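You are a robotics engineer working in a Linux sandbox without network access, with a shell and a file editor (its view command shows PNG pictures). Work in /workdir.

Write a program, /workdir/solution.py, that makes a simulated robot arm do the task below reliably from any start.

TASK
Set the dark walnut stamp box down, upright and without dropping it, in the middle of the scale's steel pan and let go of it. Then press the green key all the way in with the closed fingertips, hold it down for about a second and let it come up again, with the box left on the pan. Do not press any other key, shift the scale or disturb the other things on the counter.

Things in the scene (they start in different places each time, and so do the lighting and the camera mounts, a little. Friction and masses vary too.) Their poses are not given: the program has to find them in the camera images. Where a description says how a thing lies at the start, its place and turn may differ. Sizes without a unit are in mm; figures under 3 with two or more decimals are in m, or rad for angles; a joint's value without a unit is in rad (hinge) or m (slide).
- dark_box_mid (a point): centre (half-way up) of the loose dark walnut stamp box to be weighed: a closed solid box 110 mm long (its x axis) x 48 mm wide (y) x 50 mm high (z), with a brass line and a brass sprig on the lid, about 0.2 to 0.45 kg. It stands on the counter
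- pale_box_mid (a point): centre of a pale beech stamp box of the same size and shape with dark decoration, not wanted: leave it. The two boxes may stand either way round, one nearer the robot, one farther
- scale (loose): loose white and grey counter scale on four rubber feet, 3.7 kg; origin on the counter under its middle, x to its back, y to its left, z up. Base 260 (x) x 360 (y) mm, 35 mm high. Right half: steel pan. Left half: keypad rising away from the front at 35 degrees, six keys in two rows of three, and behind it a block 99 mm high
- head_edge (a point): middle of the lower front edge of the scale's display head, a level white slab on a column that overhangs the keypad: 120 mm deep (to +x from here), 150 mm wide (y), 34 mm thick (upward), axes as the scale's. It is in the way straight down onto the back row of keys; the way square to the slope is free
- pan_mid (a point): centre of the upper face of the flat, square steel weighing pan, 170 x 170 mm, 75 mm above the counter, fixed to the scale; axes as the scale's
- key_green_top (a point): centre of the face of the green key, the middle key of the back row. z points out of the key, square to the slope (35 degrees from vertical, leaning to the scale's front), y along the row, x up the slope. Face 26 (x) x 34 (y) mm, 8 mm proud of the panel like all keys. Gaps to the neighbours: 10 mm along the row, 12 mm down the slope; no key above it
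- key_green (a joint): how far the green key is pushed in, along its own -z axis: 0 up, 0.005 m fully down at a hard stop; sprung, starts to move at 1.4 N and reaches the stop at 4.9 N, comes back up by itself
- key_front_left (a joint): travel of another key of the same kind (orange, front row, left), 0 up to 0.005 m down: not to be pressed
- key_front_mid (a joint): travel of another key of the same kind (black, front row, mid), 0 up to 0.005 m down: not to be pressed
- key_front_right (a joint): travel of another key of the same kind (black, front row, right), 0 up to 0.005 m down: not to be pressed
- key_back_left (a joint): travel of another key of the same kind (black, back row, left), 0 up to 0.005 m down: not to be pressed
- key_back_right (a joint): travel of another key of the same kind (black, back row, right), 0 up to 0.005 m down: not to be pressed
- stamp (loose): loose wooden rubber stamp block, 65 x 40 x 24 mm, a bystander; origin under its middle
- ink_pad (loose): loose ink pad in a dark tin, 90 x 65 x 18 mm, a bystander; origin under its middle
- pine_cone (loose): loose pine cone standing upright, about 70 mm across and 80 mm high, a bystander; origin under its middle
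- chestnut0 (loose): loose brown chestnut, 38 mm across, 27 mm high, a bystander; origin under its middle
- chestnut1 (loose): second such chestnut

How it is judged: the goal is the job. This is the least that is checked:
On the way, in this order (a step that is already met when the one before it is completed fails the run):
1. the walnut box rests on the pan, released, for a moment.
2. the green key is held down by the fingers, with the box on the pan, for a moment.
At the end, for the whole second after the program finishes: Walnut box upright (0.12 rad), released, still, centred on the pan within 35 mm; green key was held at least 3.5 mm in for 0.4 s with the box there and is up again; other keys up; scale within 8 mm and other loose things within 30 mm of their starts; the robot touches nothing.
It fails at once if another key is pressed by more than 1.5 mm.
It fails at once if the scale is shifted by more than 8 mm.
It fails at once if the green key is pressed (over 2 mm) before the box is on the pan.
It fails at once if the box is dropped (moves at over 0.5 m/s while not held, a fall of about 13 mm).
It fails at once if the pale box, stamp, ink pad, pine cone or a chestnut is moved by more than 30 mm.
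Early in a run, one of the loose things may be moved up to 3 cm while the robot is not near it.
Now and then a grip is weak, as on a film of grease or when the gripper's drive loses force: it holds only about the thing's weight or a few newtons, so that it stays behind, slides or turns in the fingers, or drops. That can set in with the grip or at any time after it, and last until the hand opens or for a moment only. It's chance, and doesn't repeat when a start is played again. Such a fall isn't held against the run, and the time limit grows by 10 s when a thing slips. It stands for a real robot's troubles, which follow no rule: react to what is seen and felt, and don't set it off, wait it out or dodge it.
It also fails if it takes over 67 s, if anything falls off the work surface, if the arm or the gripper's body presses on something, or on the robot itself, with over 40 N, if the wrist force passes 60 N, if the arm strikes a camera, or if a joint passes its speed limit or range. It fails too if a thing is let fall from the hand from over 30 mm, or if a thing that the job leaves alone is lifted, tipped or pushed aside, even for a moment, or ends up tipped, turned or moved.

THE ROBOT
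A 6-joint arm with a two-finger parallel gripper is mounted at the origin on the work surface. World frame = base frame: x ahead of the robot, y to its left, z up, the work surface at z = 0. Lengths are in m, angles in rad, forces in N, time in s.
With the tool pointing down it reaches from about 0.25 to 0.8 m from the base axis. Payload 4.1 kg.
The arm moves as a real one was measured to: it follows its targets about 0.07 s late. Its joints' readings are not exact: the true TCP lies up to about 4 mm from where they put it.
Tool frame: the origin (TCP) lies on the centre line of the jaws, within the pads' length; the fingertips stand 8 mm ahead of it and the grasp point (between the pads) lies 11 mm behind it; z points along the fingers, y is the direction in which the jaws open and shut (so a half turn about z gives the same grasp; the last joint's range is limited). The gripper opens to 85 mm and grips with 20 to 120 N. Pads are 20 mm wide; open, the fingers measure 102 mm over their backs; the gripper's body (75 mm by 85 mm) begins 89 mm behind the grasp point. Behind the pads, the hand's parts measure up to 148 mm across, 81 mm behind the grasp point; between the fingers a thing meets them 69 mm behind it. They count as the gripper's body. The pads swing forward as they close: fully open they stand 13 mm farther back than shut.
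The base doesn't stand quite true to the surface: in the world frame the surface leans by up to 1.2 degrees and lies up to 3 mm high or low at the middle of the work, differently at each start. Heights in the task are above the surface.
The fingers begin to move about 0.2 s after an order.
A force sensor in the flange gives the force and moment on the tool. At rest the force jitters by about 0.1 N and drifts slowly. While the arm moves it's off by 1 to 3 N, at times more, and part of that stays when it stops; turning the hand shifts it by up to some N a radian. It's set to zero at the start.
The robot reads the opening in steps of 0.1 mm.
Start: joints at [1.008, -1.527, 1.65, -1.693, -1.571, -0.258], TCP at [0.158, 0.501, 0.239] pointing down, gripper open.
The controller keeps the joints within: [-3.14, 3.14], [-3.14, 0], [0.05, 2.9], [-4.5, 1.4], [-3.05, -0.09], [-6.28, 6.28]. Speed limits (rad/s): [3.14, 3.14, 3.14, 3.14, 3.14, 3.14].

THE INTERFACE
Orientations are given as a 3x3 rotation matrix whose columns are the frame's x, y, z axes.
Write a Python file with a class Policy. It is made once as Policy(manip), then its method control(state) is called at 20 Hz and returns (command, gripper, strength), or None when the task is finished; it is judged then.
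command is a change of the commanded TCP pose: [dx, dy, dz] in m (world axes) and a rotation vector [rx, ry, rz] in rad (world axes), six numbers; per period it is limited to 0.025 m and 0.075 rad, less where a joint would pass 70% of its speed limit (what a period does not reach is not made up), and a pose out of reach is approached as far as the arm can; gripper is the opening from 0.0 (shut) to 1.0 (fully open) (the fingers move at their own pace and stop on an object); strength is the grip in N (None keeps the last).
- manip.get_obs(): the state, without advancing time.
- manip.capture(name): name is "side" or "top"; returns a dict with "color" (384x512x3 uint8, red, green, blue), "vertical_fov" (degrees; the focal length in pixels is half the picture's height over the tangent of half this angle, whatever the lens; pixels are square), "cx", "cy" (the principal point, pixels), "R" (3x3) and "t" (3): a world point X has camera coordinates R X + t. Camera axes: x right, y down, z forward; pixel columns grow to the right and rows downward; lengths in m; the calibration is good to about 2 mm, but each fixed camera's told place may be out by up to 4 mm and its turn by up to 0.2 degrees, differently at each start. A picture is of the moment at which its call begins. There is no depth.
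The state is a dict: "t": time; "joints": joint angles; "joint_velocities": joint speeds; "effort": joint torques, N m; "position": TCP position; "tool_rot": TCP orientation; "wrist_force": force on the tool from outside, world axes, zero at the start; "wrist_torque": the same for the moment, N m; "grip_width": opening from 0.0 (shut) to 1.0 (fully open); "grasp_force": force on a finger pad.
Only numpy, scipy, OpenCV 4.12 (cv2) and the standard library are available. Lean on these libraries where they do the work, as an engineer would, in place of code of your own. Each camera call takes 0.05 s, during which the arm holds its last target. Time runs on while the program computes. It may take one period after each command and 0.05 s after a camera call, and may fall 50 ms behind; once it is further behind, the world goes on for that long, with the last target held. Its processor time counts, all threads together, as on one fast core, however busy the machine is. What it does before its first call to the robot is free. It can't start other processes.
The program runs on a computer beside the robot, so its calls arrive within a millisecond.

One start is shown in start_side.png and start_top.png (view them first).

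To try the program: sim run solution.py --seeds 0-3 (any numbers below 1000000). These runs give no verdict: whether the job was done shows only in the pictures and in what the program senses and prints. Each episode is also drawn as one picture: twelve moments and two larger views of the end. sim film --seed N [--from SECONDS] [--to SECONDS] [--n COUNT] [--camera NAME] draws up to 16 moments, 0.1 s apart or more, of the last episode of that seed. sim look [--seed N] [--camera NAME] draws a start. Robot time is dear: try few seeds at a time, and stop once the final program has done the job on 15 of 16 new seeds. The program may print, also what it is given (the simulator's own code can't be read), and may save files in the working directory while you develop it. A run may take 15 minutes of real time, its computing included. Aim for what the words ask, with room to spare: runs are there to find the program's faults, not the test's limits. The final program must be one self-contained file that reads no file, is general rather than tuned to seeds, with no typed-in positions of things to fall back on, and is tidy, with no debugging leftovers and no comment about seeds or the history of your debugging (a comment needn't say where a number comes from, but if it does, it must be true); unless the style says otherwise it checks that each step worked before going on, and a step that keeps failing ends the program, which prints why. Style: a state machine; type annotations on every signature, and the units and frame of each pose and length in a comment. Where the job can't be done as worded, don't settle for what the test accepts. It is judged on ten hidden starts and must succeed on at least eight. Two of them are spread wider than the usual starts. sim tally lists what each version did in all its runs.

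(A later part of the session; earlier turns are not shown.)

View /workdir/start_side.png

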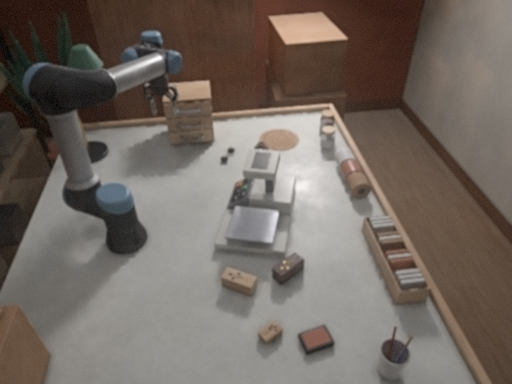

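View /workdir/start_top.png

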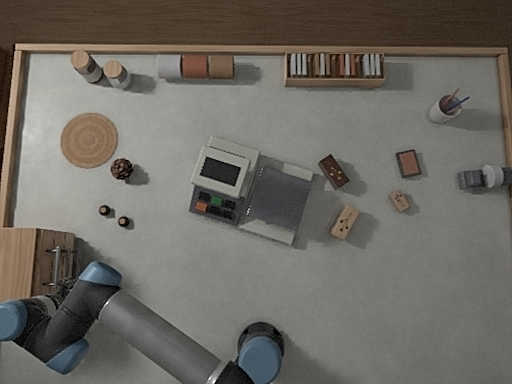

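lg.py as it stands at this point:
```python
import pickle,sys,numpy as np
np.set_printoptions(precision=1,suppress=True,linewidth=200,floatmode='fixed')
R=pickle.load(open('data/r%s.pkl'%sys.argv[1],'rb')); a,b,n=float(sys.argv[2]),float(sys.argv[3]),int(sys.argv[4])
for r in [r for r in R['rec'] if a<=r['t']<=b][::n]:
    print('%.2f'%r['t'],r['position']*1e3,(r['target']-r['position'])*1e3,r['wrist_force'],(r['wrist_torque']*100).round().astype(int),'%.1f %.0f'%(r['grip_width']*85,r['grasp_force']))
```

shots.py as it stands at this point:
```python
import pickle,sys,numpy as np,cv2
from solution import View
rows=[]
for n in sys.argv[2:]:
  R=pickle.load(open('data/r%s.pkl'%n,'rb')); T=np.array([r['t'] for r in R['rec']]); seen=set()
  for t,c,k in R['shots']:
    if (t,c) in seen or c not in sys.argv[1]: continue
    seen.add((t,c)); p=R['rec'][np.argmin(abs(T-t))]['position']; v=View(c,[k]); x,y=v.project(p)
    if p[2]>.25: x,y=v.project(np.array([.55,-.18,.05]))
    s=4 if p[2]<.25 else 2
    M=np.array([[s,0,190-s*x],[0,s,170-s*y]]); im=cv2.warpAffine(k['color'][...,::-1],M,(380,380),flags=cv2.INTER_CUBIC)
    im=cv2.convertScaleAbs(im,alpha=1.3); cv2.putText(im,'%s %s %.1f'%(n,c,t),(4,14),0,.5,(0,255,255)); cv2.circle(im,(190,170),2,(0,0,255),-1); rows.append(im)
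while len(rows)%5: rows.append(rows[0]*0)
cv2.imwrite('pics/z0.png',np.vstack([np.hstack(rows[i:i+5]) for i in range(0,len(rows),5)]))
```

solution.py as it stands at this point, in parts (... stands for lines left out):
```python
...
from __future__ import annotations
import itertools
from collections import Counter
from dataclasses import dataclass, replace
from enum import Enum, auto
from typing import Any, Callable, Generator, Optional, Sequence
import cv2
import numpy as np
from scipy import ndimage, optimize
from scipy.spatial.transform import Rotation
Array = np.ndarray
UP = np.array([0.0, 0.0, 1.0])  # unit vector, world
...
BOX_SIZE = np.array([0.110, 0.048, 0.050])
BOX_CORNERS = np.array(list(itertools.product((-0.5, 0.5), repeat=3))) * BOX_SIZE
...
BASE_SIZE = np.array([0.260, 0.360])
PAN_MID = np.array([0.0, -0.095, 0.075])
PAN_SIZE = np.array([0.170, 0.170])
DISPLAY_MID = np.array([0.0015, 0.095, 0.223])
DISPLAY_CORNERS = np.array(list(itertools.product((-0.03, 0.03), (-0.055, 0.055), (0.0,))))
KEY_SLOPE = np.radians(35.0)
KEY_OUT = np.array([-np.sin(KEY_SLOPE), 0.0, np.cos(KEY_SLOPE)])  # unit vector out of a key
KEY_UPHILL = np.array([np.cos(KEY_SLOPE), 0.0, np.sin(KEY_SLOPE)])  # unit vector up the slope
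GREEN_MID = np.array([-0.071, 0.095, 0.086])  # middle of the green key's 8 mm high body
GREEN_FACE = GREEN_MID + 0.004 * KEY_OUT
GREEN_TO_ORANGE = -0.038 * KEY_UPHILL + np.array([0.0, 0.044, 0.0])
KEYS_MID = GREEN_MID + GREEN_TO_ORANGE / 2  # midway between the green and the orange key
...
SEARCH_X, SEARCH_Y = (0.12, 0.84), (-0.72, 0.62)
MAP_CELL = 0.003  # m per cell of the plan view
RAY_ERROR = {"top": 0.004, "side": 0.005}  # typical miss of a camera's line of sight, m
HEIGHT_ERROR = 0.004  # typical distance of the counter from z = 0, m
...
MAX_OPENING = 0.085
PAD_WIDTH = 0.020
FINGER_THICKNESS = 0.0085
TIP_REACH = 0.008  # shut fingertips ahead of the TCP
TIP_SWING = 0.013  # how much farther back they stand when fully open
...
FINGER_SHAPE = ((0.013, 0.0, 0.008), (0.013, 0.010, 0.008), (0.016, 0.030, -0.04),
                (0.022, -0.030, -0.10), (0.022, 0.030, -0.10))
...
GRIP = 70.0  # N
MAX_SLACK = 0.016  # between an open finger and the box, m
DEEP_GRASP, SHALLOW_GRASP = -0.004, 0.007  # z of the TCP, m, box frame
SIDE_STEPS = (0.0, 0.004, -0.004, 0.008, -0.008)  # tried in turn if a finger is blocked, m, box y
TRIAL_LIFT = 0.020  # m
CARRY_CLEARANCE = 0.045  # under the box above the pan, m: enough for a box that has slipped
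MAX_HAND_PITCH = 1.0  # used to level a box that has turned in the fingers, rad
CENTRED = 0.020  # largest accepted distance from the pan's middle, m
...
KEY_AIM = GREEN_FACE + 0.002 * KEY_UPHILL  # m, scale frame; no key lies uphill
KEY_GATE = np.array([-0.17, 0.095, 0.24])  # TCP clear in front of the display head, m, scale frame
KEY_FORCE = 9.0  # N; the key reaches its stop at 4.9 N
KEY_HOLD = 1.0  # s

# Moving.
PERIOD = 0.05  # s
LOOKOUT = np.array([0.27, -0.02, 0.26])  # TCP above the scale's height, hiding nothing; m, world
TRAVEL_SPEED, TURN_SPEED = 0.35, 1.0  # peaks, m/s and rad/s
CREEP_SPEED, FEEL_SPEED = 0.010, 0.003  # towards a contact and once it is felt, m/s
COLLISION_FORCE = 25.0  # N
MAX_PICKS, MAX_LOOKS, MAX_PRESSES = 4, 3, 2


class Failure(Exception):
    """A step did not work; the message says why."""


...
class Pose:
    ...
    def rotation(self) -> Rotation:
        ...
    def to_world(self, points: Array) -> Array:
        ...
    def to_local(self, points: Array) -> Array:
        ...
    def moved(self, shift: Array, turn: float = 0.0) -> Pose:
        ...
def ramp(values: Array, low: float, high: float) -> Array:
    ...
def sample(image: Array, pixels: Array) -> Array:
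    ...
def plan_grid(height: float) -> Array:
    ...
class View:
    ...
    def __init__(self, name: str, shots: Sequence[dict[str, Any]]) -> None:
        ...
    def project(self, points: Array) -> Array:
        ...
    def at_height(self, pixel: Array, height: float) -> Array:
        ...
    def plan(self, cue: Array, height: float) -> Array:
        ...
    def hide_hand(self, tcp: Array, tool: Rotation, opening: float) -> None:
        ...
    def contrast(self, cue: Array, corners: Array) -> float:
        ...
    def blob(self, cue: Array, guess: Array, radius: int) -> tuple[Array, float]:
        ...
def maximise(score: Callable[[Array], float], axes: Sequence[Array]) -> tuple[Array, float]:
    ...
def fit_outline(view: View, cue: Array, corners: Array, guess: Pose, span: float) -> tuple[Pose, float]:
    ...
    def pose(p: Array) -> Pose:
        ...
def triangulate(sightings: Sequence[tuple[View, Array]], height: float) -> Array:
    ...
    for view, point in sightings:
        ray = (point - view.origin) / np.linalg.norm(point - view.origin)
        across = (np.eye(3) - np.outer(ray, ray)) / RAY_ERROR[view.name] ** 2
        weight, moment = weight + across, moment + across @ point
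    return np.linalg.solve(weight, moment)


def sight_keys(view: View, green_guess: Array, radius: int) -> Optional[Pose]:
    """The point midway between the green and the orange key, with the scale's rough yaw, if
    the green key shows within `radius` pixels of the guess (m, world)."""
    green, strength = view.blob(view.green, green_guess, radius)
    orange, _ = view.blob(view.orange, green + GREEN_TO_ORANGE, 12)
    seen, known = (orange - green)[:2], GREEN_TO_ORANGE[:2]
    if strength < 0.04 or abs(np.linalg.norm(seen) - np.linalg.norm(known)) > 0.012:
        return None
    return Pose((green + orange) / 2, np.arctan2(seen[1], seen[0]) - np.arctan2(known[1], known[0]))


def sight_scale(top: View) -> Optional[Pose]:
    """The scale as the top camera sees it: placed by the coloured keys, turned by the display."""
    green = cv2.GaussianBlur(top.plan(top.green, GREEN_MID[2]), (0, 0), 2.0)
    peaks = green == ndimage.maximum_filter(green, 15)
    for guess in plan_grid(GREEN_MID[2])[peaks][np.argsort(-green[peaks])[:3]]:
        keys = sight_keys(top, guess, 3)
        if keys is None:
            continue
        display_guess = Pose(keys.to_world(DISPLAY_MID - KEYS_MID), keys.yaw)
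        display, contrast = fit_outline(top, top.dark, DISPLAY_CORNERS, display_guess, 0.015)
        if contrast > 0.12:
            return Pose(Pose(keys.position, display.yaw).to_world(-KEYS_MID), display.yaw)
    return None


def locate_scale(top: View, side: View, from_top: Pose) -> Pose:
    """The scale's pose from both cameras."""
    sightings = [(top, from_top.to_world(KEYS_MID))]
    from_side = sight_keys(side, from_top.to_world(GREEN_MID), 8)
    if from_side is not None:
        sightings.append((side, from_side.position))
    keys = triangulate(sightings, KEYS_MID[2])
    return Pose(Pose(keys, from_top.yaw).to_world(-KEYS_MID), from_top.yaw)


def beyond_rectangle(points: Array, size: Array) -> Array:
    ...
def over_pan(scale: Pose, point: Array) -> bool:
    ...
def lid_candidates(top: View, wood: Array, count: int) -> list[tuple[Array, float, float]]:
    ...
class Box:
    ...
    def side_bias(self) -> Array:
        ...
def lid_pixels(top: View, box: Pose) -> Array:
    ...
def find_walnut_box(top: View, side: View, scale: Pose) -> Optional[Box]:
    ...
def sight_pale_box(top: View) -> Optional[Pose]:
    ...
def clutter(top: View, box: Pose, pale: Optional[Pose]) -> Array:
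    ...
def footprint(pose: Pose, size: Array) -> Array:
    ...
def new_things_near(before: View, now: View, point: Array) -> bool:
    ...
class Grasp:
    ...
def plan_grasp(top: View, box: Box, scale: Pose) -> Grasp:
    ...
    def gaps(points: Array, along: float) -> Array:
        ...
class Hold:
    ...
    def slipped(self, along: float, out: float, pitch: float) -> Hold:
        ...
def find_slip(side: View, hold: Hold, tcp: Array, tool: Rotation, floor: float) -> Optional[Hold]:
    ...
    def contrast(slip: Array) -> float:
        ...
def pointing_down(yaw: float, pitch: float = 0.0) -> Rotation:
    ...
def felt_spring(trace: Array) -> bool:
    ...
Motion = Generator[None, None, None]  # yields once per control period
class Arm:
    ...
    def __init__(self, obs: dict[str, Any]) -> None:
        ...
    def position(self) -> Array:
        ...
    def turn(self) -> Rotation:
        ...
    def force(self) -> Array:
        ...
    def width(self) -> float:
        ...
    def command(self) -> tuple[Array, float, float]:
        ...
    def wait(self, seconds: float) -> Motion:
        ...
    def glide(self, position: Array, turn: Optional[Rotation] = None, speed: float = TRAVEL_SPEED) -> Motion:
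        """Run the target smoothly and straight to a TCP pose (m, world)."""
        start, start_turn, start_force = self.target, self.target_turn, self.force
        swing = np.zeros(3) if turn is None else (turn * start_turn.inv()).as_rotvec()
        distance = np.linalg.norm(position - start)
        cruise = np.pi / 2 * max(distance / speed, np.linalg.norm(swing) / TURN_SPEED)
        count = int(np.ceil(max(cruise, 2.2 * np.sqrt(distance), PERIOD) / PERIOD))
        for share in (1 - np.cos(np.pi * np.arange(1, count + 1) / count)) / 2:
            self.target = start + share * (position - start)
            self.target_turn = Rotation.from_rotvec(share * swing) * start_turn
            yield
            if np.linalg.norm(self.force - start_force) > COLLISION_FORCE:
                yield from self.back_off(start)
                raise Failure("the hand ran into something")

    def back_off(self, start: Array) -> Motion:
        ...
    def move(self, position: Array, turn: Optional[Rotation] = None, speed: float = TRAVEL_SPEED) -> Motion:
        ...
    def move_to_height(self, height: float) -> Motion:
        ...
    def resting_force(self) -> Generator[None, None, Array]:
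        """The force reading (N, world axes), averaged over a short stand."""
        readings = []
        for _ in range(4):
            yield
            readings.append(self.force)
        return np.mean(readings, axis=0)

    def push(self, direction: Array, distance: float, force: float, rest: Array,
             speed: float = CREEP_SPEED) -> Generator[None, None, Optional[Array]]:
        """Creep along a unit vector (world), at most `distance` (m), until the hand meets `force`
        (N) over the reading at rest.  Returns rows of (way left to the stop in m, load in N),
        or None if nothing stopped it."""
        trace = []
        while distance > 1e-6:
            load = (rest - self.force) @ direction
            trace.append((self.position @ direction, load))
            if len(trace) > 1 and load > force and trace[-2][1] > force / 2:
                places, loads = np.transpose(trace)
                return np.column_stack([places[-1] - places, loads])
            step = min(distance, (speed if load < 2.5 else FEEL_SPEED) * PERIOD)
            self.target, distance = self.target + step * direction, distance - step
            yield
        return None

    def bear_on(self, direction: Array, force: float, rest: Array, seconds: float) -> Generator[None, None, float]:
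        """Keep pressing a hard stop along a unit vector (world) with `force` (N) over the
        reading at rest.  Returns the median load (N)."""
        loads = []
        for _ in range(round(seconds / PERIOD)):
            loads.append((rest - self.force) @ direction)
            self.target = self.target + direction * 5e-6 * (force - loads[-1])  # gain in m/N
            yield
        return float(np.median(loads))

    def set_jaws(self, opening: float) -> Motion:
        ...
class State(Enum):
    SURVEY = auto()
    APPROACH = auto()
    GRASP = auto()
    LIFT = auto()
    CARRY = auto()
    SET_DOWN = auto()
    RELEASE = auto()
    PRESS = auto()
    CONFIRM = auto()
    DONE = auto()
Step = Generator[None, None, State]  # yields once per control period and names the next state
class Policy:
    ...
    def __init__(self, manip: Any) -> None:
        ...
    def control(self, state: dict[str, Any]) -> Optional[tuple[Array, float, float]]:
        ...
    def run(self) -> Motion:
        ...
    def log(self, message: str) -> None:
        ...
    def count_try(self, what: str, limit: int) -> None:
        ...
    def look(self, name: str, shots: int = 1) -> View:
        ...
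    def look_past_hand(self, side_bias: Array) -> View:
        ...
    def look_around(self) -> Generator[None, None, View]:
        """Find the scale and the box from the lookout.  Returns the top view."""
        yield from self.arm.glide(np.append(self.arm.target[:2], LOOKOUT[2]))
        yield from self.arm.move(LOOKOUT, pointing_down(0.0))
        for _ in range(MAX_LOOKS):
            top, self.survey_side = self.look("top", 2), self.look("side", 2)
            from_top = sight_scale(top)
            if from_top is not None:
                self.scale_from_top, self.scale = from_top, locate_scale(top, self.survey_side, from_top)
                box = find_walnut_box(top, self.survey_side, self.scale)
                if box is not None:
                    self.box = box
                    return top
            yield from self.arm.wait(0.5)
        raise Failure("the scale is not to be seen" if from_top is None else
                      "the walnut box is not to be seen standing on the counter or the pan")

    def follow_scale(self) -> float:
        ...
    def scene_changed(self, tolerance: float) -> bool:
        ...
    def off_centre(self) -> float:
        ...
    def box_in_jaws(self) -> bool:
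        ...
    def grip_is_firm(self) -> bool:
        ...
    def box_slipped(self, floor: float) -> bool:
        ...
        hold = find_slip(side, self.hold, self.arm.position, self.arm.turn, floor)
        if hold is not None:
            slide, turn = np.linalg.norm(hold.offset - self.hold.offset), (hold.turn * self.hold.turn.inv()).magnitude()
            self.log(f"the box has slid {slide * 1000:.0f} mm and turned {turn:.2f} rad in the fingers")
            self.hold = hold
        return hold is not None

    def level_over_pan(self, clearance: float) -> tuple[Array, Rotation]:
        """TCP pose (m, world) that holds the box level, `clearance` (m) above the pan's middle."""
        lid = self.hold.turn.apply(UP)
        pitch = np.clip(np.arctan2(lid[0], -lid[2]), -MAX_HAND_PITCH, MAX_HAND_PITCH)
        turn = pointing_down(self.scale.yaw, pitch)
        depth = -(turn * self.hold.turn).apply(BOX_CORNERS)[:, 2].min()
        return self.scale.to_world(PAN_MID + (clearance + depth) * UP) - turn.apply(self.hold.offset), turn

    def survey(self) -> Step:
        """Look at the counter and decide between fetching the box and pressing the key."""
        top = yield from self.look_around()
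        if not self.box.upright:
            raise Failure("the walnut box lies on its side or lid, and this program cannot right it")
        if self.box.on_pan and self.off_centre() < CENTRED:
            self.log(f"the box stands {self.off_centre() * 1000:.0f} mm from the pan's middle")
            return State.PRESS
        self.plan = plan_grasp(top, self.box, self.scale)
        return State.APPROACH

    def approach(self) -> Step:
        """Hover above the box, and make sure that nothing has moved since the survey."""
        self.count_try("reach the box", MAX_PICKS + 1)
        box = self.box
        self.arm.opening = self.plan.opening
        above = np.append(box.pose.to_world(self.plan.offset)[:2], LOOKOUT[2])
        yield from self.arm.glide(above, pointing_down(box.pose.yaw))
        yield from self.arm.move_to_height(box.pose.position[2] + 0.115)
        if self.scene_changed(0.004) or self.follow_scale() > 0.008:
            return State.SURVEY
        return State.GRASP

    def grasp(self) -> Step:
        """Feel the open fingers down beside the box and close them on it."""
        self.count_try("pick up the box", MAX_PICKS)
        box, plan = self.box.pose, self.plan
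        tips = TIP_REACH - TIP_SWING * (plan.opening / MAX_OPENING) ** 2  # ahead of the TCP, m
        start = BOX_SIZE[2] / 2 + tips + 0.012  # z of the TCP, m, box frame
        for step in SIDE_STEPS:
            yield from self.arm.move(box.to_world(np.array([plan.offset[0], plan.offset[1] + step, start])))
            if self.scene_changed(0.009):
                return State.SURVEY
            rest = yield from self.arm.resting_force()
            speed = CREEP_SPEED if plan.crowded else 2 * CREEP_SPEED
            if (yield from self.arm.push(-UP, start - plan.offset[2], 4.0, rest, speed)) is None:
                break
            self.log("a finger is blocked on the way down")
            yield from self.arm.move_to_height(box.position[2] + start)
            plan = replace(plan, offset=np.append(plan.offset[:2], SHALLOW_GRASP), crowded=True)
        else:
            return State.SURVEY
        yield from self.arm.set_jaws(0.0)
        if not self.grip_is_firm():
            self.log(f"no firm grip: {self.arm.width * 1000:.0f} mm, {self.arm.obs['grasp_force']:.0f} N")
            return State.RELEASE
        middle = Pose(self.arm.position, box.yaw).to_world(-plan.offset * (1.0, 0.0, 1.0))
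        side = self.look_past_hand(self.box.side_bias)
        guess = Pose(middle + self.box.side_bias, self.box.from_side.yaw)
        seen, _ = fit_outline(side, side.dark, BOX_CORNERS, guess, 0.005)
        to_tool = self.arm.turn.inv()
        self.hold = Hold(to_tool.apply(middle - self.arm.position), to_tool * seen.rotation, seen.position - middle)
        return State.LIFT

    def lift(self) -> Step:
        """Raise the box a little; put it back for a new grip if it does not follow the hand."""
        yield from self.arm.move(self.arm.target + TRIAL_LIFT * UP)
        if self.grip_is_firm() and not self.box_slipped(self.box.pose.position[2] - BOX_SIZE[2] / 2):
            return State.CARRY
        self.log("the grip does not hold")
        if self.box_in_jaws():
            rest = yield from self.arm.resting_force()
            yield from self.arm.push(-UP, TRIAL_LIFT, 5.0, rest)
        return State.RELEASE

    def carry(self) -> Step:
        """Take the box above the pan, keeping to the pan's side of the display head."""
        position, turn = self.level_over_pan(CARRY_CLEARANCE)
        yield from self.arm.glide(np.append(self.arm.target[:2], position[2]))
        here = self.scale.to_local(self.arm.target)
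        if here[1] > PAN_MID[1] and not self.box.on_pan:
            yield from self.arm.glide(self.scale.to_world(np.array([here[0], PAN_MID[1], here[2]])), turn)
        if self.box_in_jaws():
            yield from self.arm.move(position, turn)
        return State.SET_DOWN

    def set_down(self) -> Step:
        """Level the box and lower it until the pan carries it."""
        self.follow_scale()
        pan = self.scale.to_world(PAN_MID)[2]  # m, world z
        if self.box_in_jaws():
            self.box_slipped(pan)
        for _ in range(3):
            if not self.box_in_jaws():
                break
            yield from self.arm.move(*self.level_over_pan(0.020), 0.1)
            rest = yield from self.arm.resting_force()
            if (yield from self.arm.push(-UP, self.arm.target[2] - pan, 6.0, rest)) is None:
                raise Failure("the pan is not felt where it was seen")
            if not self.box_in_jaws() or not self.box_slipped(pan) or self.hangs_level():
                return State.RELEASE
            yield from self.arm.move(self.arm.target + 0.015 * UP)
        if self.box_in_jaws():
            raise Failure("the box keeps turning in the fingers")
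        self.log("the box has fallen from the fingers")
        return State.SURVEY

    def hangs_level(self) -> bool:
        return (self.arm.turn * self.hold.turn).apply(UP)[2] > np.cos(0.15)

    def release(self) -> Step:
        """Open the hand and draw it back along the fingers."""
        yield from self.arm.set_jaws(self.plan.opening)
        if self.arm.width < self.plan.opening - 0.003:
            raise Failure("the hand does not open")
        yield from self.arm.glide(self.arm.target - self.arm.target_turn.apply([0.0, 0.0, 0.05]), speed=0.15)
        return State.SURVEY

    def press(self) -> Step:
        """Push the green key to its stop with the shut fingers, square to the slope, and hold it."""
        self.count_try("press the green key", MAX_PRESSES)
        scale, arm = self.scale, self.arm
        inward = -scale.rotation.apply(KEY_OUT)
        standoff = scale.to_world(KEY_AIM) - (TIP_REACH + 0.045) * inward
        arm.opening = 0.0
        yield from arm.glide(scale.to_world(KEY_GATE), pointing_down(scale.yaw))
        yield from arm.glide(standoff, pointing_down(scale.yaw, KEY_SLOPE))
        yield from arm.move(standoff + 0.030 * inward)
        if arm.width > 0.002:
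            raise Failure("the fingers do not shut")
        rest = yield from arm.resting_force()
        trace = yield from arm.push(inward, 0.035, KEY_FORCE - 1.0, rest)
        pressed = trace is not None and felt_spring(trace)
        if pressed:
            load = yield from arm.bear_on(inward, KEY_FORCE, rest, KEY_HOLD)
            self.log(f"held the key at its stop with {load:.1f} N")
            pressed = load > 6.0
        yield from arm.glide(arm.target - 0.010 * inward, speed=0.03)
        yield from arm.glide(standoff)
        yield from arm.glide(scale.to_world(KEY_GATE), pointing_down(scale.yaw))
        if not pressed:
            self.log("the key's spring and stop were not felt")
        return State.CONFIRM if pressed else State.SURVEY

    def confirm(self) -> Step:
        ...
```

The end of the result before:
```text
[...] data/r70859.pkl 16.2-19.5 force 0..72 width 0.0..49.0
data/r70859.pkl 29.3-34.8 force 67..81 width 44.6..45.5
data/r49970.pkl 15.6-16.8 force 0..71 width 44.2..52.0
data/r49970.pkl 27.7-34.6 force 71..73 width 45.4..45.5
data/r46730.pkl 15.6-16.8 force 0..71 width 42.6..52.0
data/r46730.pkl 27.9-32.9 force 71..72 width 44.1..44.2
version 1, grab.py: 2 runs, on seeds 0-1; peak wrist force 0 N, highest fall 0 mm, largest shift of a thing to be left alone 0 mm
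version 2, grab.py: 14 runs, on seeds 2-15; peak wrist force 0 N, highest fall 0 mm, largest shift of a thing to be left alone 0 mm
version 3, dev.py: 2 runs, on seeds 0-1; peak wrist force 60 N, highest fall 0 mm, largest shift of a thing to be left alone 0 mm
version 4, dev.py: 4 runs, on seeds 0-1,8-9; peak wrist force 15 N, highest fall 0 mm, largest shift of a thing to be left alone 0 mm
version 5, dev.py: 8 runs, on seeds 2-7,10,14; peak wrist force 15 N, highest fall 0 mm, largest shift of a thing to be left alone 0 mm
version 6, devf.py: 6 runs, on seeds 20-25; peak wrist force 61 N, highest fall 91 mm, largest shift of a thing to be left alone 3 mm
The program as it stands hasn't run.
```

```bash
cd /workdir; python3 - <<'E'
import pickle,numpy as np
np.set_printoptions(precision=1,suppress=True)
for n in (53803,72446,70859):
    R=pickle.load(open('data/r%d.pkl'%n,'rb')); p=None; print(n)
    t0=[t for t,m in R['msgs'] if m=='LIFT'][-1]
    for r in R['rec']:
        if t0<r['t']<t0+6.5:
            if p is not None and abs(r['grasp_force']-p)>2: print(' %.2f'%(r['t']-t0),r['position']*1e3,'%.1f %.0f'%(r['grip_width']*85,r['grasp_force']),r['wrist_force'])
            p=r['grasp_force']
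E
```

```text
53803
 0.45 [ 566.8 -413.9   50.9] 46.9 18 [-0.9  6.5 -1.4]
 0.50 [ 566.8 -413.9   51.3] 45.0 43 [-1.6  6.7 -3.2]
 0.55 [ 566.7 -413.8   51.2] 43.3 79 [-1.   6.5 -2.9]
72446
 2.65 [607.2 -55.7 141.4] 44.9 68 [ 4.3 -7.8 -3.8]
 2.80 [607.2 -55.7 141.2] 44.1 80 [ 4.7 -8.  -3.3]
 4.75 [607.3 -55.8 106.1] 50.1 0 [ 4.6 -7.   0.6]
70859
 0.35 [ 594.9 -265.7   33.2] 45.4 67 [-1.6 -5.7 -4.5]
 0.40 [ 595.  -265.7   37.3] 44.6 80 [-2.3 -4.8 -4.8]
 5.90 [657.8  81.5 101.7] 50.5 0 [-3.4 -5.4  0.8]
```

```bash
cd /workdir; python3 - <<'E'
s=open('solution.py').read()
def rep(a,b):
    global s
    assert s.count(a)==1,(a,s.count(a)); s=s.replace(a,b)
def between(a,b,new):
    global s
    i=s.index(a); j=s.index(b,i); s=s[:i]+new+s[j:]
between('def sight_keys','    seen, known','''def sight_keys(view: View, green_guess: Array, yaw: Optional[float] = None) -> Optional[Pose]:
    """The point midway between the green and the orange key, with the scale's rough yaw, if
    the green key shows near the guess (m, world).  A known yaw narrows the search."""
    green, strength = view.blob(view.green, green_guess, 8)
    if yaw is None:
        orange, _ = view.blob(view.orange, green + GREEN_TO_ORANGE * UP, 21)
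    else:
        orange, _ = view.blob(view.orange, Pose(green, yaw).to_world(GREEN_TO_ORANGE), 5)
''')
rep("sight_keys(top, guess, 3)","sight_keys(top, guess)")
rep("from_top.to_world(GREEN_MID), 8)","from_top.to_world(GREEN_MID), from_top.yaw)")
rep('''LOOKOUT = np.array([0.27, -0.02, 0.26])  # TCP above the scale's height, hiding nothing; m, world
''','''TRAVEL_HEIGHT = 0.26  # of the TCP, above everything on the way, m, world z
LOOKOUTS = ((0.27, -0.02), (0.27, -0.02), (0.16, 0.40))  # TCP out of the cameras' way, tried in turn; m, world
''')
rep("MAX_PICKS, MAX_LOOKS, MAX_PRESSES = 4, 3, 2","MAX_PICKS, MAX_PRESSES = 4, 2")
rep('''        yield from self.arm.glide(np.append(self.arm.target[:2], LOOKOUT[2]))
        yield from self.arm.move(LOOKOUT, pointing_down(0.0))
        for _ in range(MAX_LOOKS):
''','''        yield from self.arm.glide(np.append(self.arm.target[:2], TRAVEL_HEIGHT))
        for lookout in LOOKOUTS:
            yield from self.arm.move(np.append(lookout, TRAVEL_HEIGHT), pointing_down(0.0))
''')
rep("            yield from self.arm.wait(0.5)\n","")
rep("[:2], LOOKOUT[2])\n        yield from self.arm.glide(above","[:2], TRAVEL_HEIGHT)\n        yield from self.arm.glide(above")
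between('    def push(self','    def bear_on','''    def push(self, direction: Array, distance: float, force: float, rest: Array, speed: float = CREEP_SPEED,
             go_on: Callable[[], bool] = lambda: True) -> Generator[None, None, Optional[Array]]:
        """Creep along a unit vector (world), at most `distance` (m) and while `go_on`, until the
        hand meets `force` (N) over the reading at rest.  Returns rows of (way left to the stop
        in m, load in N), or None if it met no stop."""
        trace = []
        while distance > 1e-6 and go_on():
            load = (rest - self.force) @ direction
            trace.append((self.position @ direction, load))
            if len(trace) > 1 and load > force and trace[-2][1] > force / 2:
                places, loads = np.transpose(trace)
                return np.column_stack([places[-1] - places, loads])
            step = min(distance, (speed if load < FELT_FORCE else FEEL_SPEED) * PERIOD)
            self.target, distance = self.target + step * direction, distance - step
            yield
        return None

''')
rep("COLLISION_FORCE = 25.0  # N\n","FELT_FORCE, BLOCKED_FORCE, SEATED_FORCE, COLLISION_FORCE = 2.5, 4.0, 6.0, 25.0  # N\n")
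rep("plan.offset[2], 4.0, rest","plan.offset[2], BLOCKED_FORCE, rest")
between('    def lift(self)','    def hangs_level','''    def lift(self) -> Step:
        """Raise the box a little, then to carrying height; put it back if the grip does not hold."""
        start = self.arm.target[2]  # m, world z
        floor = self.box.pose.position[2] - BOX_SIZE[2] / 2  # m, world z
        for height in (start + TRIAL_LIFT, self.level_over_pan()[0][2]):
            yield from self.arm.move_to_height(height)
            if not self.grip_is_firm() or self.box_slipped(floor):
                break
        else:
            return State.CARRY
        self.log("the grip does not hold")
        if self.box_in_jaws():
            yield from self.arm.move_to_height(min(height, start + CARRY_CLEARANCE))
            yield from self.lower_box(self.arm.target[2] - start, 0.005)
        return State.RELEASE

    def carry(self) -> Step:
        """Take the box above the pan, keeping to the pan's side of the display head."""
        position, turn = self.level_over_pan()
        here = self.scale.to_local(self.arm.target)
        if here[1] > PAN_MID[1] and not self.box.on_pan:
            yield from self.arm.glide(self.scale.to_world(np.array([here[0], PAN_MID[1], here[2]])), turn)
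        yield from self.arm.move(position, turn)
        return State.SET_DOWN

    def set_down(self) -> Step:
        """Level the box and lower it until the pan carries it."""
        self.count_try("set the box down level", MAX_PICKS)
        pan = self.scale.to_world(PAN_MID)[2]  # m, world z
        scale_moved = self.follow_scale() > 0.003
        if self.box_in_jaws() and (self.box_slipped(pan) or scale_moved or not self.hangs_level()):
            yield from self.arm.move(*self.level_over_pan(), 0.1)
        seated = yield from self.lower_box(CARRY_CLEARANCE, 0.040)
        if not self.box_in_jaws():
            self.log("the box has fallen from the fingers")
            return State.SURVEY
        if not seated:
            raise Failure("the pan is not felt where it was seen")
        if self.box_slipped(pan) and not self.hangs_level():
            yield from self.arm.move(self.arm.target + CARRY_CLEARANCE * UP)
            return State.SET_DOWN
        return State.RELEASE

''')
between('    def hangs_level','    def release','')
between('    def level_over_pan','    def survey','''    def hangs_level(self) -> bool:
        return (self.arm.turn * self.hold.turn).apply(UP)[2] > np.cos(0.15)

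    def level_over_pan(self) -> tuple[Array, Rotation]:
        """TCP pose (m, world) that holds the box level at carrying height above the pan's middle."""
        lid = self.hold.turn.apply(UP)
        pitch = np.clip(np.arctan2(lid[0], -lid[2]), -MAX_HAND_PITCH, MAX_HAND_PITCH)
        turn = pointing_down(self.scale.yaw, pitch)
        depth = -(turn * self.hold.turn).apply(BOX_CORNERS)[:, 2].min()
        return self.scale.to_world(PAN_MID + (CARRY_CLEARANCE + depth) * UP) - turn.apply(self.hold.offset), turn

    def lower_box(self, expected: float, extra: float) -> Generator[None, None, bool]:
        """Lower the box by the `expected` way to its support and at most `extra` more (both m),
        stopping if it leaves the jaws.  Returns whether the support was felt to carry it."""
        rest = yield from self.arm.resting_force()
        quick = max(expected - 0.015, 0.0)  # m
        for distance, speed in ((quick, 2 * CREEP_SPEED), (expected - quick + extra, CREEP_SPEED)):
            if (yield from self.arm.push(-UP, distance, SEATED_FORCE, rest, speed, self.box_in_jaws)) is not None:
                return True
        return False

''')
open('solution.py','w').write(s)
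E
cat > kin.py <<'E'
from solution import *
import pickle
np.set_printoptions(precision=2,suppress=True,linewidth=200)
d=[.1625,0,0,.1333,.0997,.0996];a=[0,-.425,-.3922,0,0,0];al=[np.pi/2,0,0,np.pi/2,-np.pi/2,0]
def fk(q,tool=0):
    T=np.diag([-1.,-1,1,1]);P=[]
    for i in range(6):
        c,s,ca,sa=np.cos(q[i]),np.sin(q[i]),np.cos(al[i]),np.sin(al[i]);T=T@np.array([[c,-s*ca,s*sa,a[i]*c],[s,c*ca,-c*sa,a[i]*s],[0,sa,ca,d[i]],[0,0,0,1]]);P.append(T[:3,3])
    return T,P
R=pickle.load(open('data/r72446.pkl','rb'));r=R['rec'][60]
T,_=fk(r['joints']);E=np.eye(4);E[:3,:3]=r['tool_rot'];E[:3,3]=r['position'];X=np.linalg.inv(T)@E;print(X[:3,3])
def ik(p,Ro,q):
    def f(q):
        T=fk(q)[0]@X;return np.r_[T[:3,3]-p,.3*(Rotation.from_matrix(T[:3,:3])*Ro.inv()).as_rotvec()]
    o=optimize.least_squares(f,q);return o.x,o.cost
for x,y,yaw in itertools.product((.46,.5,.72),(0,.12,.26),(-.55,0,.6)):
    sc=Pose(np.array([x,y,0]),yaw);q=r['joints'];out=[];n=sc.rotation.apply(KEY_OUT)
    for p,Ro in((sc.to_world(KEY_GATE),pointing_down(yaw)),(sc.to_world(KEY_AIM)+.053*n,pointing_down(yaw,KEY_SLOPE)),(sc.to_world(KEY_AIM),pointing_down(yaw,KEY_SLOPE))):
        q0=q;q,c=ik(p,Ro,q);out.append((q,c,abs(q-q0).max()))
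    if x<.6 or out[2][1]>1e-8: print(x,y,yaw,out[1][0],'dq %.2f'%out[1][2],'elbow %.2f'%out[2][0][2],'BAD' if max(o[1] for o in out)>1e-8 else '')
E
python3 kin.py
```

```text
[-0.  -0.   0.2]
0.46 0 -0.55 [ 0.3  -1.73  2.4  -2.68 -2.02  0.75] dq 1.02 elbow 2.44 
0.46 0 0 [-0.22 -2.3   2.71 -2.58 -1.44 -0.18] dq 1.04 elbow 2.75 
0.46 0 0.6 [-1.15 -2.53  2.57 -1.48 -0.97 -1.79] dq 0.60 elbow 2.69 
0.46 0.12 -0.55 [ 0.59 -1.54  2.19 -2.5  -2.12  1.06] dq 0.82 elbow 2.23 
0.46 0.12 0 [ 0.37 -1.92  2.57 -2.8  -1.78  0.31] dq 1.18 elbow 2.59 
0.46 0.12 0.6 [-0.57 -2.57  2.67 -1.94 -1.01 -1.09] dq 0.57 elbow 2.77 
0.46 0.26 -0.55 [ 0.81 -1.31  1.87 -2.27 -2.17  1.32] dq 0.60 elbow 1.92 
0.46 0.26 0 [ 0.75 -1.6   2.3  -2.75 -1.97  0.65] dq 1.06 elbow 2.31 
0.46 0.26 0.6 [ 0.25 -2.03  2.62 -2.74 -1.37 -0.29] dq 1.13 elbow 2.63 
0.5 0 -0.55 [ 0.27 -1.64  2.33 -2.71 -2.    0.72] dq 1.03 elbow 2.35 
0.5 0 0 [-0.18 -2.08  2.65 -2.74 -1.47 -0.15] dq 1.14 elbow 2.67 
0.5 0 0.6 [-0.95 -2.32  2.57 -1.84 -0.96 -1.54] dq 0.61 elbow 2.66 
0.5 0.12 -0.55 [ 0.54 -1.48  2.13 -2.53 -2.1   1.  ] dq 0.84 elbow 2.16 
0.5 0.12 0 [ 0.32 -1.82  2.51 -2.85 -1.75  0.26] dq 1.20 elbow 2.52 
0.5 0.12 0.6 [-0.44 -2.3   2.65 -2.26 -1.05 -0.95] dq 0.69 elbow 2.70 
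0.5 0.26 -0.55 [ 0.76 -1.26  1.81 -2.3  -2.16  1.26] dq 0.63 elbow 1.86 
0.5 0.26 0 [ 0.68 -1.54  2.25 -2.78 -1.94  0.59] dq 1.09 elbow 2.25 
0.5 0.26 0.6 [ 0.21 -1.91  2.56 -2.8  -1.35 -0.33] dq 1.15 elbow 2.56
```

```bash
cd /workdir; python3 - <<'E'
s=open('solution.py').read()
s=s.replace("yield from arm.glide(standoff, pointing_down(scale.yaw, KEY_SLOPE))","yield from arm.move(standoff, pointing_down(scale.yaw, KEY_SLOPE), TILTING_SPEED)")
s=s.replace('''        yield from arm.glide(standoff)
        yield from arm.glide(scale.to_world(KEY_GATE), pointing_down(scale.yaw))''','''        yield from arm.glide(standoff)
        yield from arm.glide(scale.to_world(KEY_GATE), pointing_down(scale.yaw), TILTING_SPEED)''')
s=s.replace("CREEP_SPEED, FEEL_SPEED = ","TILTING_SPEED = 0.15  # peak while the hand swings to or from the key's slope, m/s\nCREEP_SPEED, FEEL_SPEED = ")
open('solution.py','w').write(s)
E
(cat solution.py tail.py; echo "MODES=[('SET_DOWN',0.6,.4,56)]"; cat fault.py) > devf.py; sim run devf.py --seeds 25 | grep -v drawn
(cat solution.py tail.py; cat <<'E'
MODES=[('CARRY',0.5,.25,47.6)]
_pg=plan_grasp
def plan_grasp(*a):
    p=_pg(*a); return replace(p,offset=p.offset+[.018,0,0])
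E
cat fault.py) > devg.py; sim run devg.py --seeds 26-27 | grep -v drawn
```

```text
seed 25: ran (54.83 s, 1.03 s of it while the program computed)
  peaks (forces smoothed over 0.04 s; joint_speed as a share of its limit): {'wrist_N': 22.42, 'joint_speed': 0.43}
  printed:
    fault ('SET_DOWN', 0.6, 0.4, 56)
      6.5 s  something has been moved
     13.3 s  GRASP [ 0.655 -0.322  0.025] yaw 0.27 off [ 0.  0. -4.] open 80
     21.2 s  the box has slid 23 mm and turned 0.10 rad in the fingers
     21.2 s  RELEASE box-pan [-5.8  0.1 11.2]
     27.9 s  GRASP [ 0.64  -0.06   0.101] yaw -0.39 off [ 0.  0. -4.] open 80
     36.8 s  RELEASE box-pan [0.2 0.1 1.9]
     40.7 s  the box stands 3 mm from the pan's middle
     40.7 s  PRESS scale [ 0.668 -0.007  0.   ] -0.33 seen-hand [ 0.1  3.2 -1.6]
     48.8 s  held the key at its stop with 9.6 N depth err -7.2
     53.1 s  done: the box is on the pan and the green key has been pressed
    /workdir/data/r63528.pkl
1 run
seed 26: ran (39.68 s, 0.88 s of it while the program computed)
  peaks (forces smoothed over 0.04 s; joint_speed as a share of its limit): {'wrist_N': 15.34, 'joint_speed': 0.45}
  printed:
    fault ('CARRY', 0.5, 0.25, 47.6)
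      6.1 s  something has been moved
     12.1 s  GRASP [ 0.441 -0.345  0.024] yaw -0.63 off [18.  0. -4.] open 80
     22.2 s  RELEASE box-pan [0.1 0.3 7. ]
     25.6 s  the box stands 3 mm from the pan's middle
     25.6 s  PRESS scale [ 0.5    0.135 -0.001] 0.14 seen-hand [-1.3  3.  -4.8]
     33.9 s  held the key at its stop with 10.5 N depth err -7.3
     38.0 s  done: the box is on the pan and the green key has been pressed
    /workdir/data/r47104.pkl
seed 27: ran (39.53 s, 0.88 s of it while the program computed)
  peaks (forces smoothed over 0.04 s; joint_speed as a share of its limit): {'wrist_N': 13.26, 'joint_speed': 0.45}
  printed:
    fault ('CARRY', 0.5, 0.25, 47.6)
      6.1 s  something has been moved
     12.1 s  GRASP [ 0.548 -0.29   0.025] yaw -0.59 off [18.  0. -4.] open 80
     22.2 s  RELEASE box-pan [0.1 0.2 5.5]
     26.0 s  the box stands 2 mm from the pan's middle
     26.0 s  PRESS scale [0.579 0.141 0.001] 0.24 seen-hand [-2.3 -0.5 -4.6]
     33.7 s  held the key at its stop with 10.3 N depth err -0.4
     37.8 s  done: the box is on the pan and the green key has been pressed
    /workdir/data/r97692.pkl
2 run
```

```bash
cd /workdir; sed -i 's/arm.push(inward, 0.035,/arm.push(inward, 0.040,/' solution.py; python3 lg.py 47104 16.9 18.2 1 | cut -c1-7,50-; python3 lg.py 63528 20.3 21.5 1;  python3 shots.py side 63528
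```

View /workdir/pics/z0.png

```text
16.90 [.9 -0.2 -4.1] [-5 -7  4] 45.1 72
16.95 [.4 -0.0 -3.2] [-4 -6 -1] 45.1 72
17.00 [.5 -1.0 -2.8] [-5 -6  3] 45.1 72
17.05 [.2 -0.0 -1.7] [-3 -7  1] 45.1 72
17.10 [.1  0.6 -3.1] [-3 -8  2] 45.1 72
17.15 [.2 -0.1 -1.9] [-4 -6  1] 45.1 72
17.20 [.6 -0.4 -2.0] [-5 -7  3] 45.1 72
17.25 [.8  0.1 -3.3] [-4 -8 -1] 45.1 72
17.30 [.5 -0.1 -4.6] [-3 -6 -1] 45.1 72
17.35 [-0.1 -4.8] [-3 -9 -2] 45.1 72
17.50 [-0.2 -4.8] [-10  -8   0] 45.1 72
17.55 [-1.0 -4.9] [-19  -6   2] 45.1 72
17.60 [-1.2 -4.5] [-21  -5  -3] 45.1 72
17.65 [.1 -2.0 -3.6] [-22   0   2] 45.1 72
17.70 [.5 -1.4 -4.4] [-20   0   3] 45.1 72
17.75 [.3 -2.5 -3.9] [-19   0   3] 45.1 72
17.80 [.6 -1.0 -4.3] [-19  -5   2] 45.1 72
17.85 [.5 -0.8 -4.7] [-19  -2   1] 45.1 72
17.90 [.0 -1.5 -4.3] [-15  -1   3] 45.1 72
17.95 [.9 -0.8 -4.7] [-18  -2   2] 45.1 72
18.00 [.6 -1.8 -5.5] [-15  -6   2] 45.1 72
18.05 [.1 -1.3 -4.3] [-14  -4   2] 45.1 72
18.10 [.2 -1.2 -3.4] [-12  -1   2] 47.5 9
18.15 [.1 -0.8 -4.2] [-11  -4   4] 47.6 7
18.20 [.5 -0.8 -4.6] [-9 -5  3] 47.6 7
20.32 [637.7 -97.2 140.1] [ 0.1 -0.1 -1.9] [-0.9  1.2 -3.0] [-4 -1 -2] 45.0 72
20.38 [637.6 -97.2 139.1] [ 0.2 -0.1 -1.9] [-1.5  1.3 -3.2] [-5  1 -2] 45.0 72
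20.43 [637.6 -97.2 138.1] [ 0.2 -0.1 -1.9] [-0.9  1.0 -2.7] [-5  0 -1] 45.0 72
20.48 [637.6 -97.2 137.1] [ 0.2 -0.1 -1.9] [-0.4  1.4 -1.9] [-7  1 -1] 45.0 72
20.52 [637.6 -97.2 136.1] [ 0.2 -0.1 -1.9] [-0.2  1.0 -2.3] [-7  3  0] 45.0 72
20.57 [637.6 -97.2 135.1] [ 0.2 -0.1 -1.8] [ 0.1  1.5 -2.9] [-5  3 -1] 45.0 72
20.62 [637.6 -97.2 134.0] [ 0.2 -0.1 -1.8] [-0.4  0.9 -2.5] [-5  1 -2] 45.0 72
20.68 [637.6 -97.3 133.0] [ 0.2 -0.1 -1.8] [-0.5  0.6 -2.4] [-4  2 -1] 45.0 72
20.73 [637.6 -97.2 132.1] [ 0.2 -0.1 -1.1] [-0.6  0.5  1.7] [-2  2 -1] 51.0 0
20.77 [637.8 -97.3 131.5] [ 0.0  0.0 -0.5] [-0.4  0.7  1.0] [-3  0 -1] 55.8 0
20.82 [637.8 -97.3 131.1] [ 0.0 -0.0 -0.3] [-0.2  0.4  1.1] [-2  1  1] 56.0 0
20.88 [637.8 -97.3 130.9] [ 0.0 -0.0 -0.3] [-0.3  0.5  1.4] [-4  2 -1] 56.0 0
20.93 [637.8 -97.3 130.8] [ 0.0 -0.0 -0.3] [-0.4  0.2  1.3] [-2  1 -2] 56.0 0
20.98 [637.8 -97.3 130.7] [ 0.0  0.0 -0.3] [-0.2  0.7  1.1] [-3  0 -1] 56.0 0
21.02 [637.8 -97.3 130.5] [ 0.0 -0.0 -0.3] [-0.1  0.6  1.7] [-3  2  0] 56.0 0
21.07 [637.8 -97.3 130.4] [-0.0 -0.0 -0.4] [-0.3  0.6  1.5] [-4  1  0] 56.0 0
21.12 [637.8 -97.3 130.2] [-0.0  0.0 -0.4] [-0.3  0.9  1.5] [-4 -1 -1] 50.1 0
21.18 [637.9 -97.2 130.1] [-0.1 -0.1 -0.3] [ 1.0  6.7 13.5] [193 -33   1] 42.7 7
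21.32 [639.0 -98.0 132.1] [-1.2  0.7 -2.2] [-1.6  3.0 29.5] [116  31  -5] 20.4 15
21.38 [639.0 -98.3 132.4] [-1.2  1.0 -2.5] [-1.5 -4.9 22.0] [-159   33   -3] 12.9 11
21.43 [639.0 -98.3 132.3] [-1.2  1.0 -2.5] [-0.3 -4.6 15.4] [  6 -30  -3] 5.5 7
21.48 [639.0 -98.0 132.2] [-1.2  0.7 -2.3] [-0.3 -3.2 19.9] [-127   14   -2] 0.4 10
```

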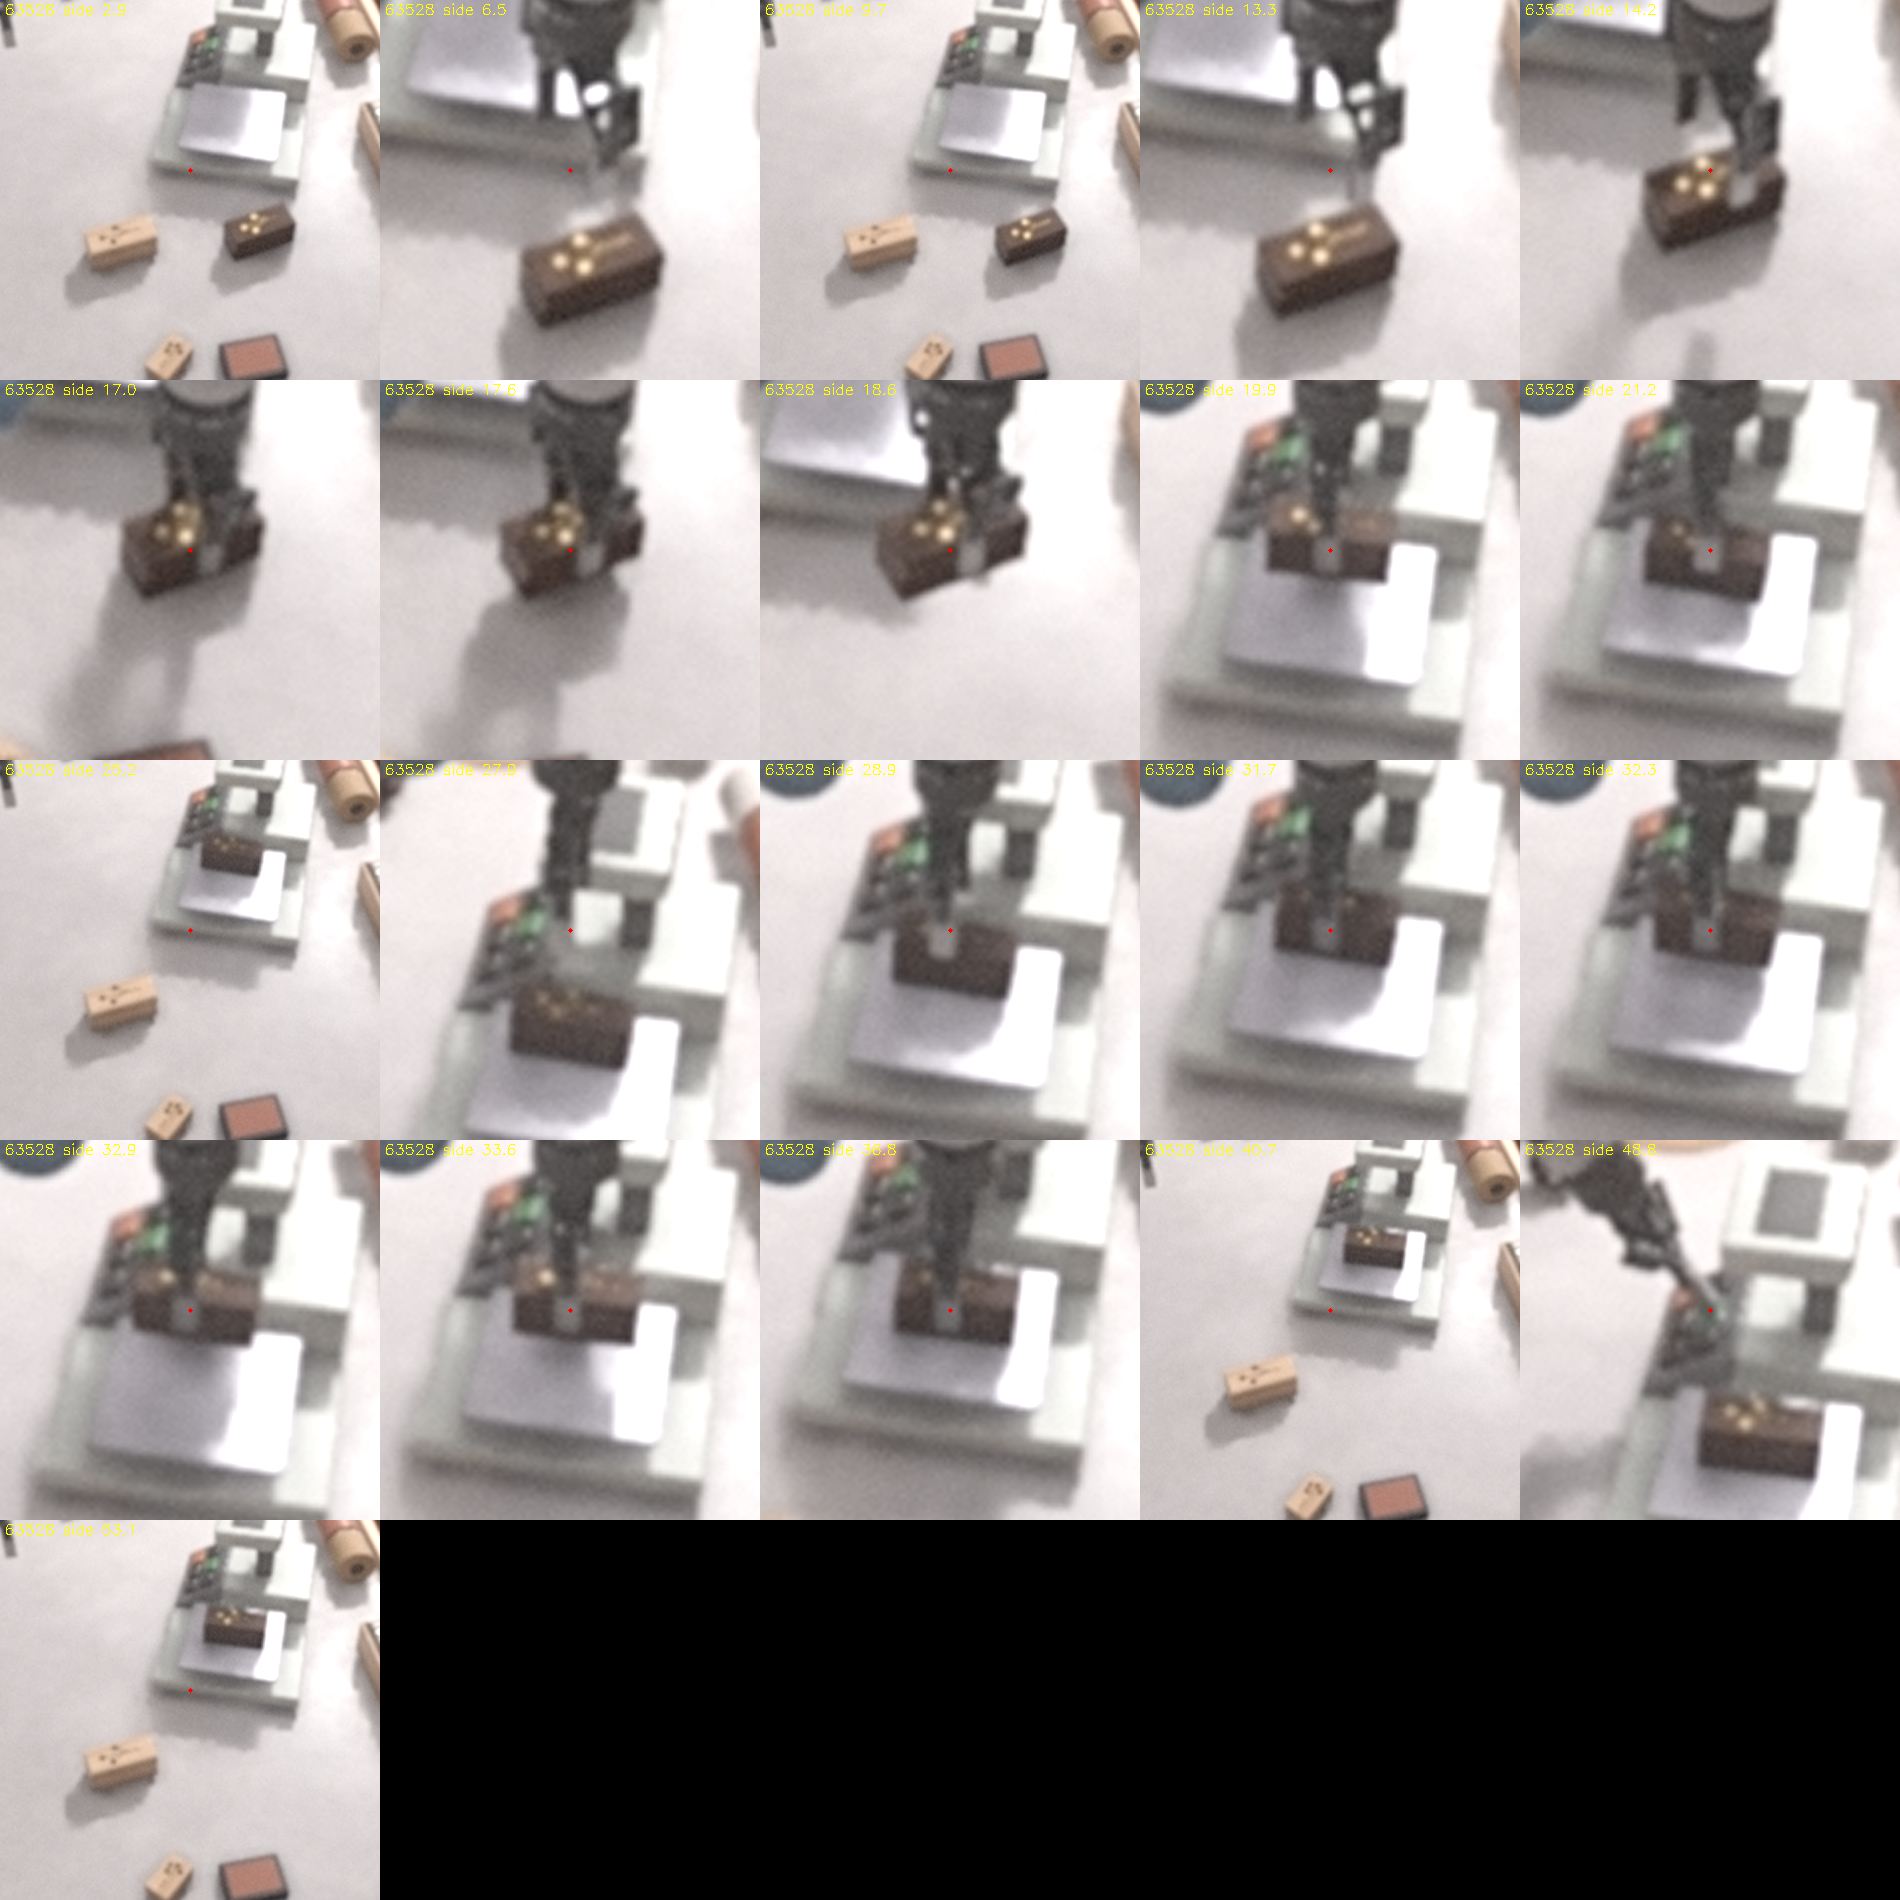

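```bash
cd /workdir; python3 - <<'E'
s=open('solution.py').read()
s=s.replace("start, start_turn, start_force = self.target, self.target_turn, self.force","start, start_turn = self.target, self.target_turn")
s=s.replace("if np.linalg.norm(self.force - start_force) > COLLISION_FORCE:","if self.force @ (start - position) > COLLISION_FORCE * distance:")
open('solution.py','w').write(s)
E
(cat solution.py tail.py; cat <<'E'
MODES=[('CARRY',1.2,.3,47.93)]
_pg=plan_grasp
def plan_grasp(*a):
    p=_pg(*a); return replace(p,offset=p.offset+[.018,0,0])
E
cat fault.py) > devg.py; sim run devg.py --seeds 28-29 | grep -v drawn
```

```text
seed 28: ran (40.5 s, 0.95 s of it while the program computed)
  peaks (forces smoothed over 0.04 s; joint_speed as a share of its limit): {'wrist_N': 12.58, 'joint_speed': 0.45}
  printed:
    fault ('CARRY', 1.2, 0.3, 47.93)
      6.4 s  something has been moved
     12.8 s  GRASP [ 0.611 -0.256  0.025] yaw 0.26 off [18.  0. -4.] open 80
     23.3 s  RELEASE box-pan [-0.1 -0.1  1.4]
     26.9 s  the box stands 7 mm from the pan's middle
     26.9 s  PRESS scale [ 0.531  0.186 -0.001] 0.16 seen-hand [-4.3  5.6 -0.5]
     34.5 s  held the key at its stop with 9.8 N depth err -1.4
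     38.8 s  done: the box is on the pan and the green key has been pressed
    /workdir/data/r07336.pkl
seed 29: ran (39.42 s, 0.87 s of it while the program computed)
  peaks (forces smoothed over 0.04 s; joint_speed as a share of its limit): {'wrist_N': 13.2, 'joint_speed': 0.46}
  printed:
    fault ('CARRY', 1.2, 0.3, 47.93)
      5.8 s  something has been moved
     11.2 s  GRASP [ 0.502 -0.193  0.026] yaw 0.22 off [18.  0. -4.] open 80
     21.5 s  RELEASE box-pan [ 0.5  0.1 -2. ]
     25.3 s  the box stands 5 mm from the pan's middle
     25.3 s  PRESS scale [ 0.583  0.132 -0.001] 0.14 seen-hand [-3.6  3.8  3.3]
     33.5 s  held the key at its stop with 9.9 N depth err -6.4
     37.7 s  done: the box is on the pan and the green key has been pressed
    /workdir/data/r04266.pkl
2 run
```

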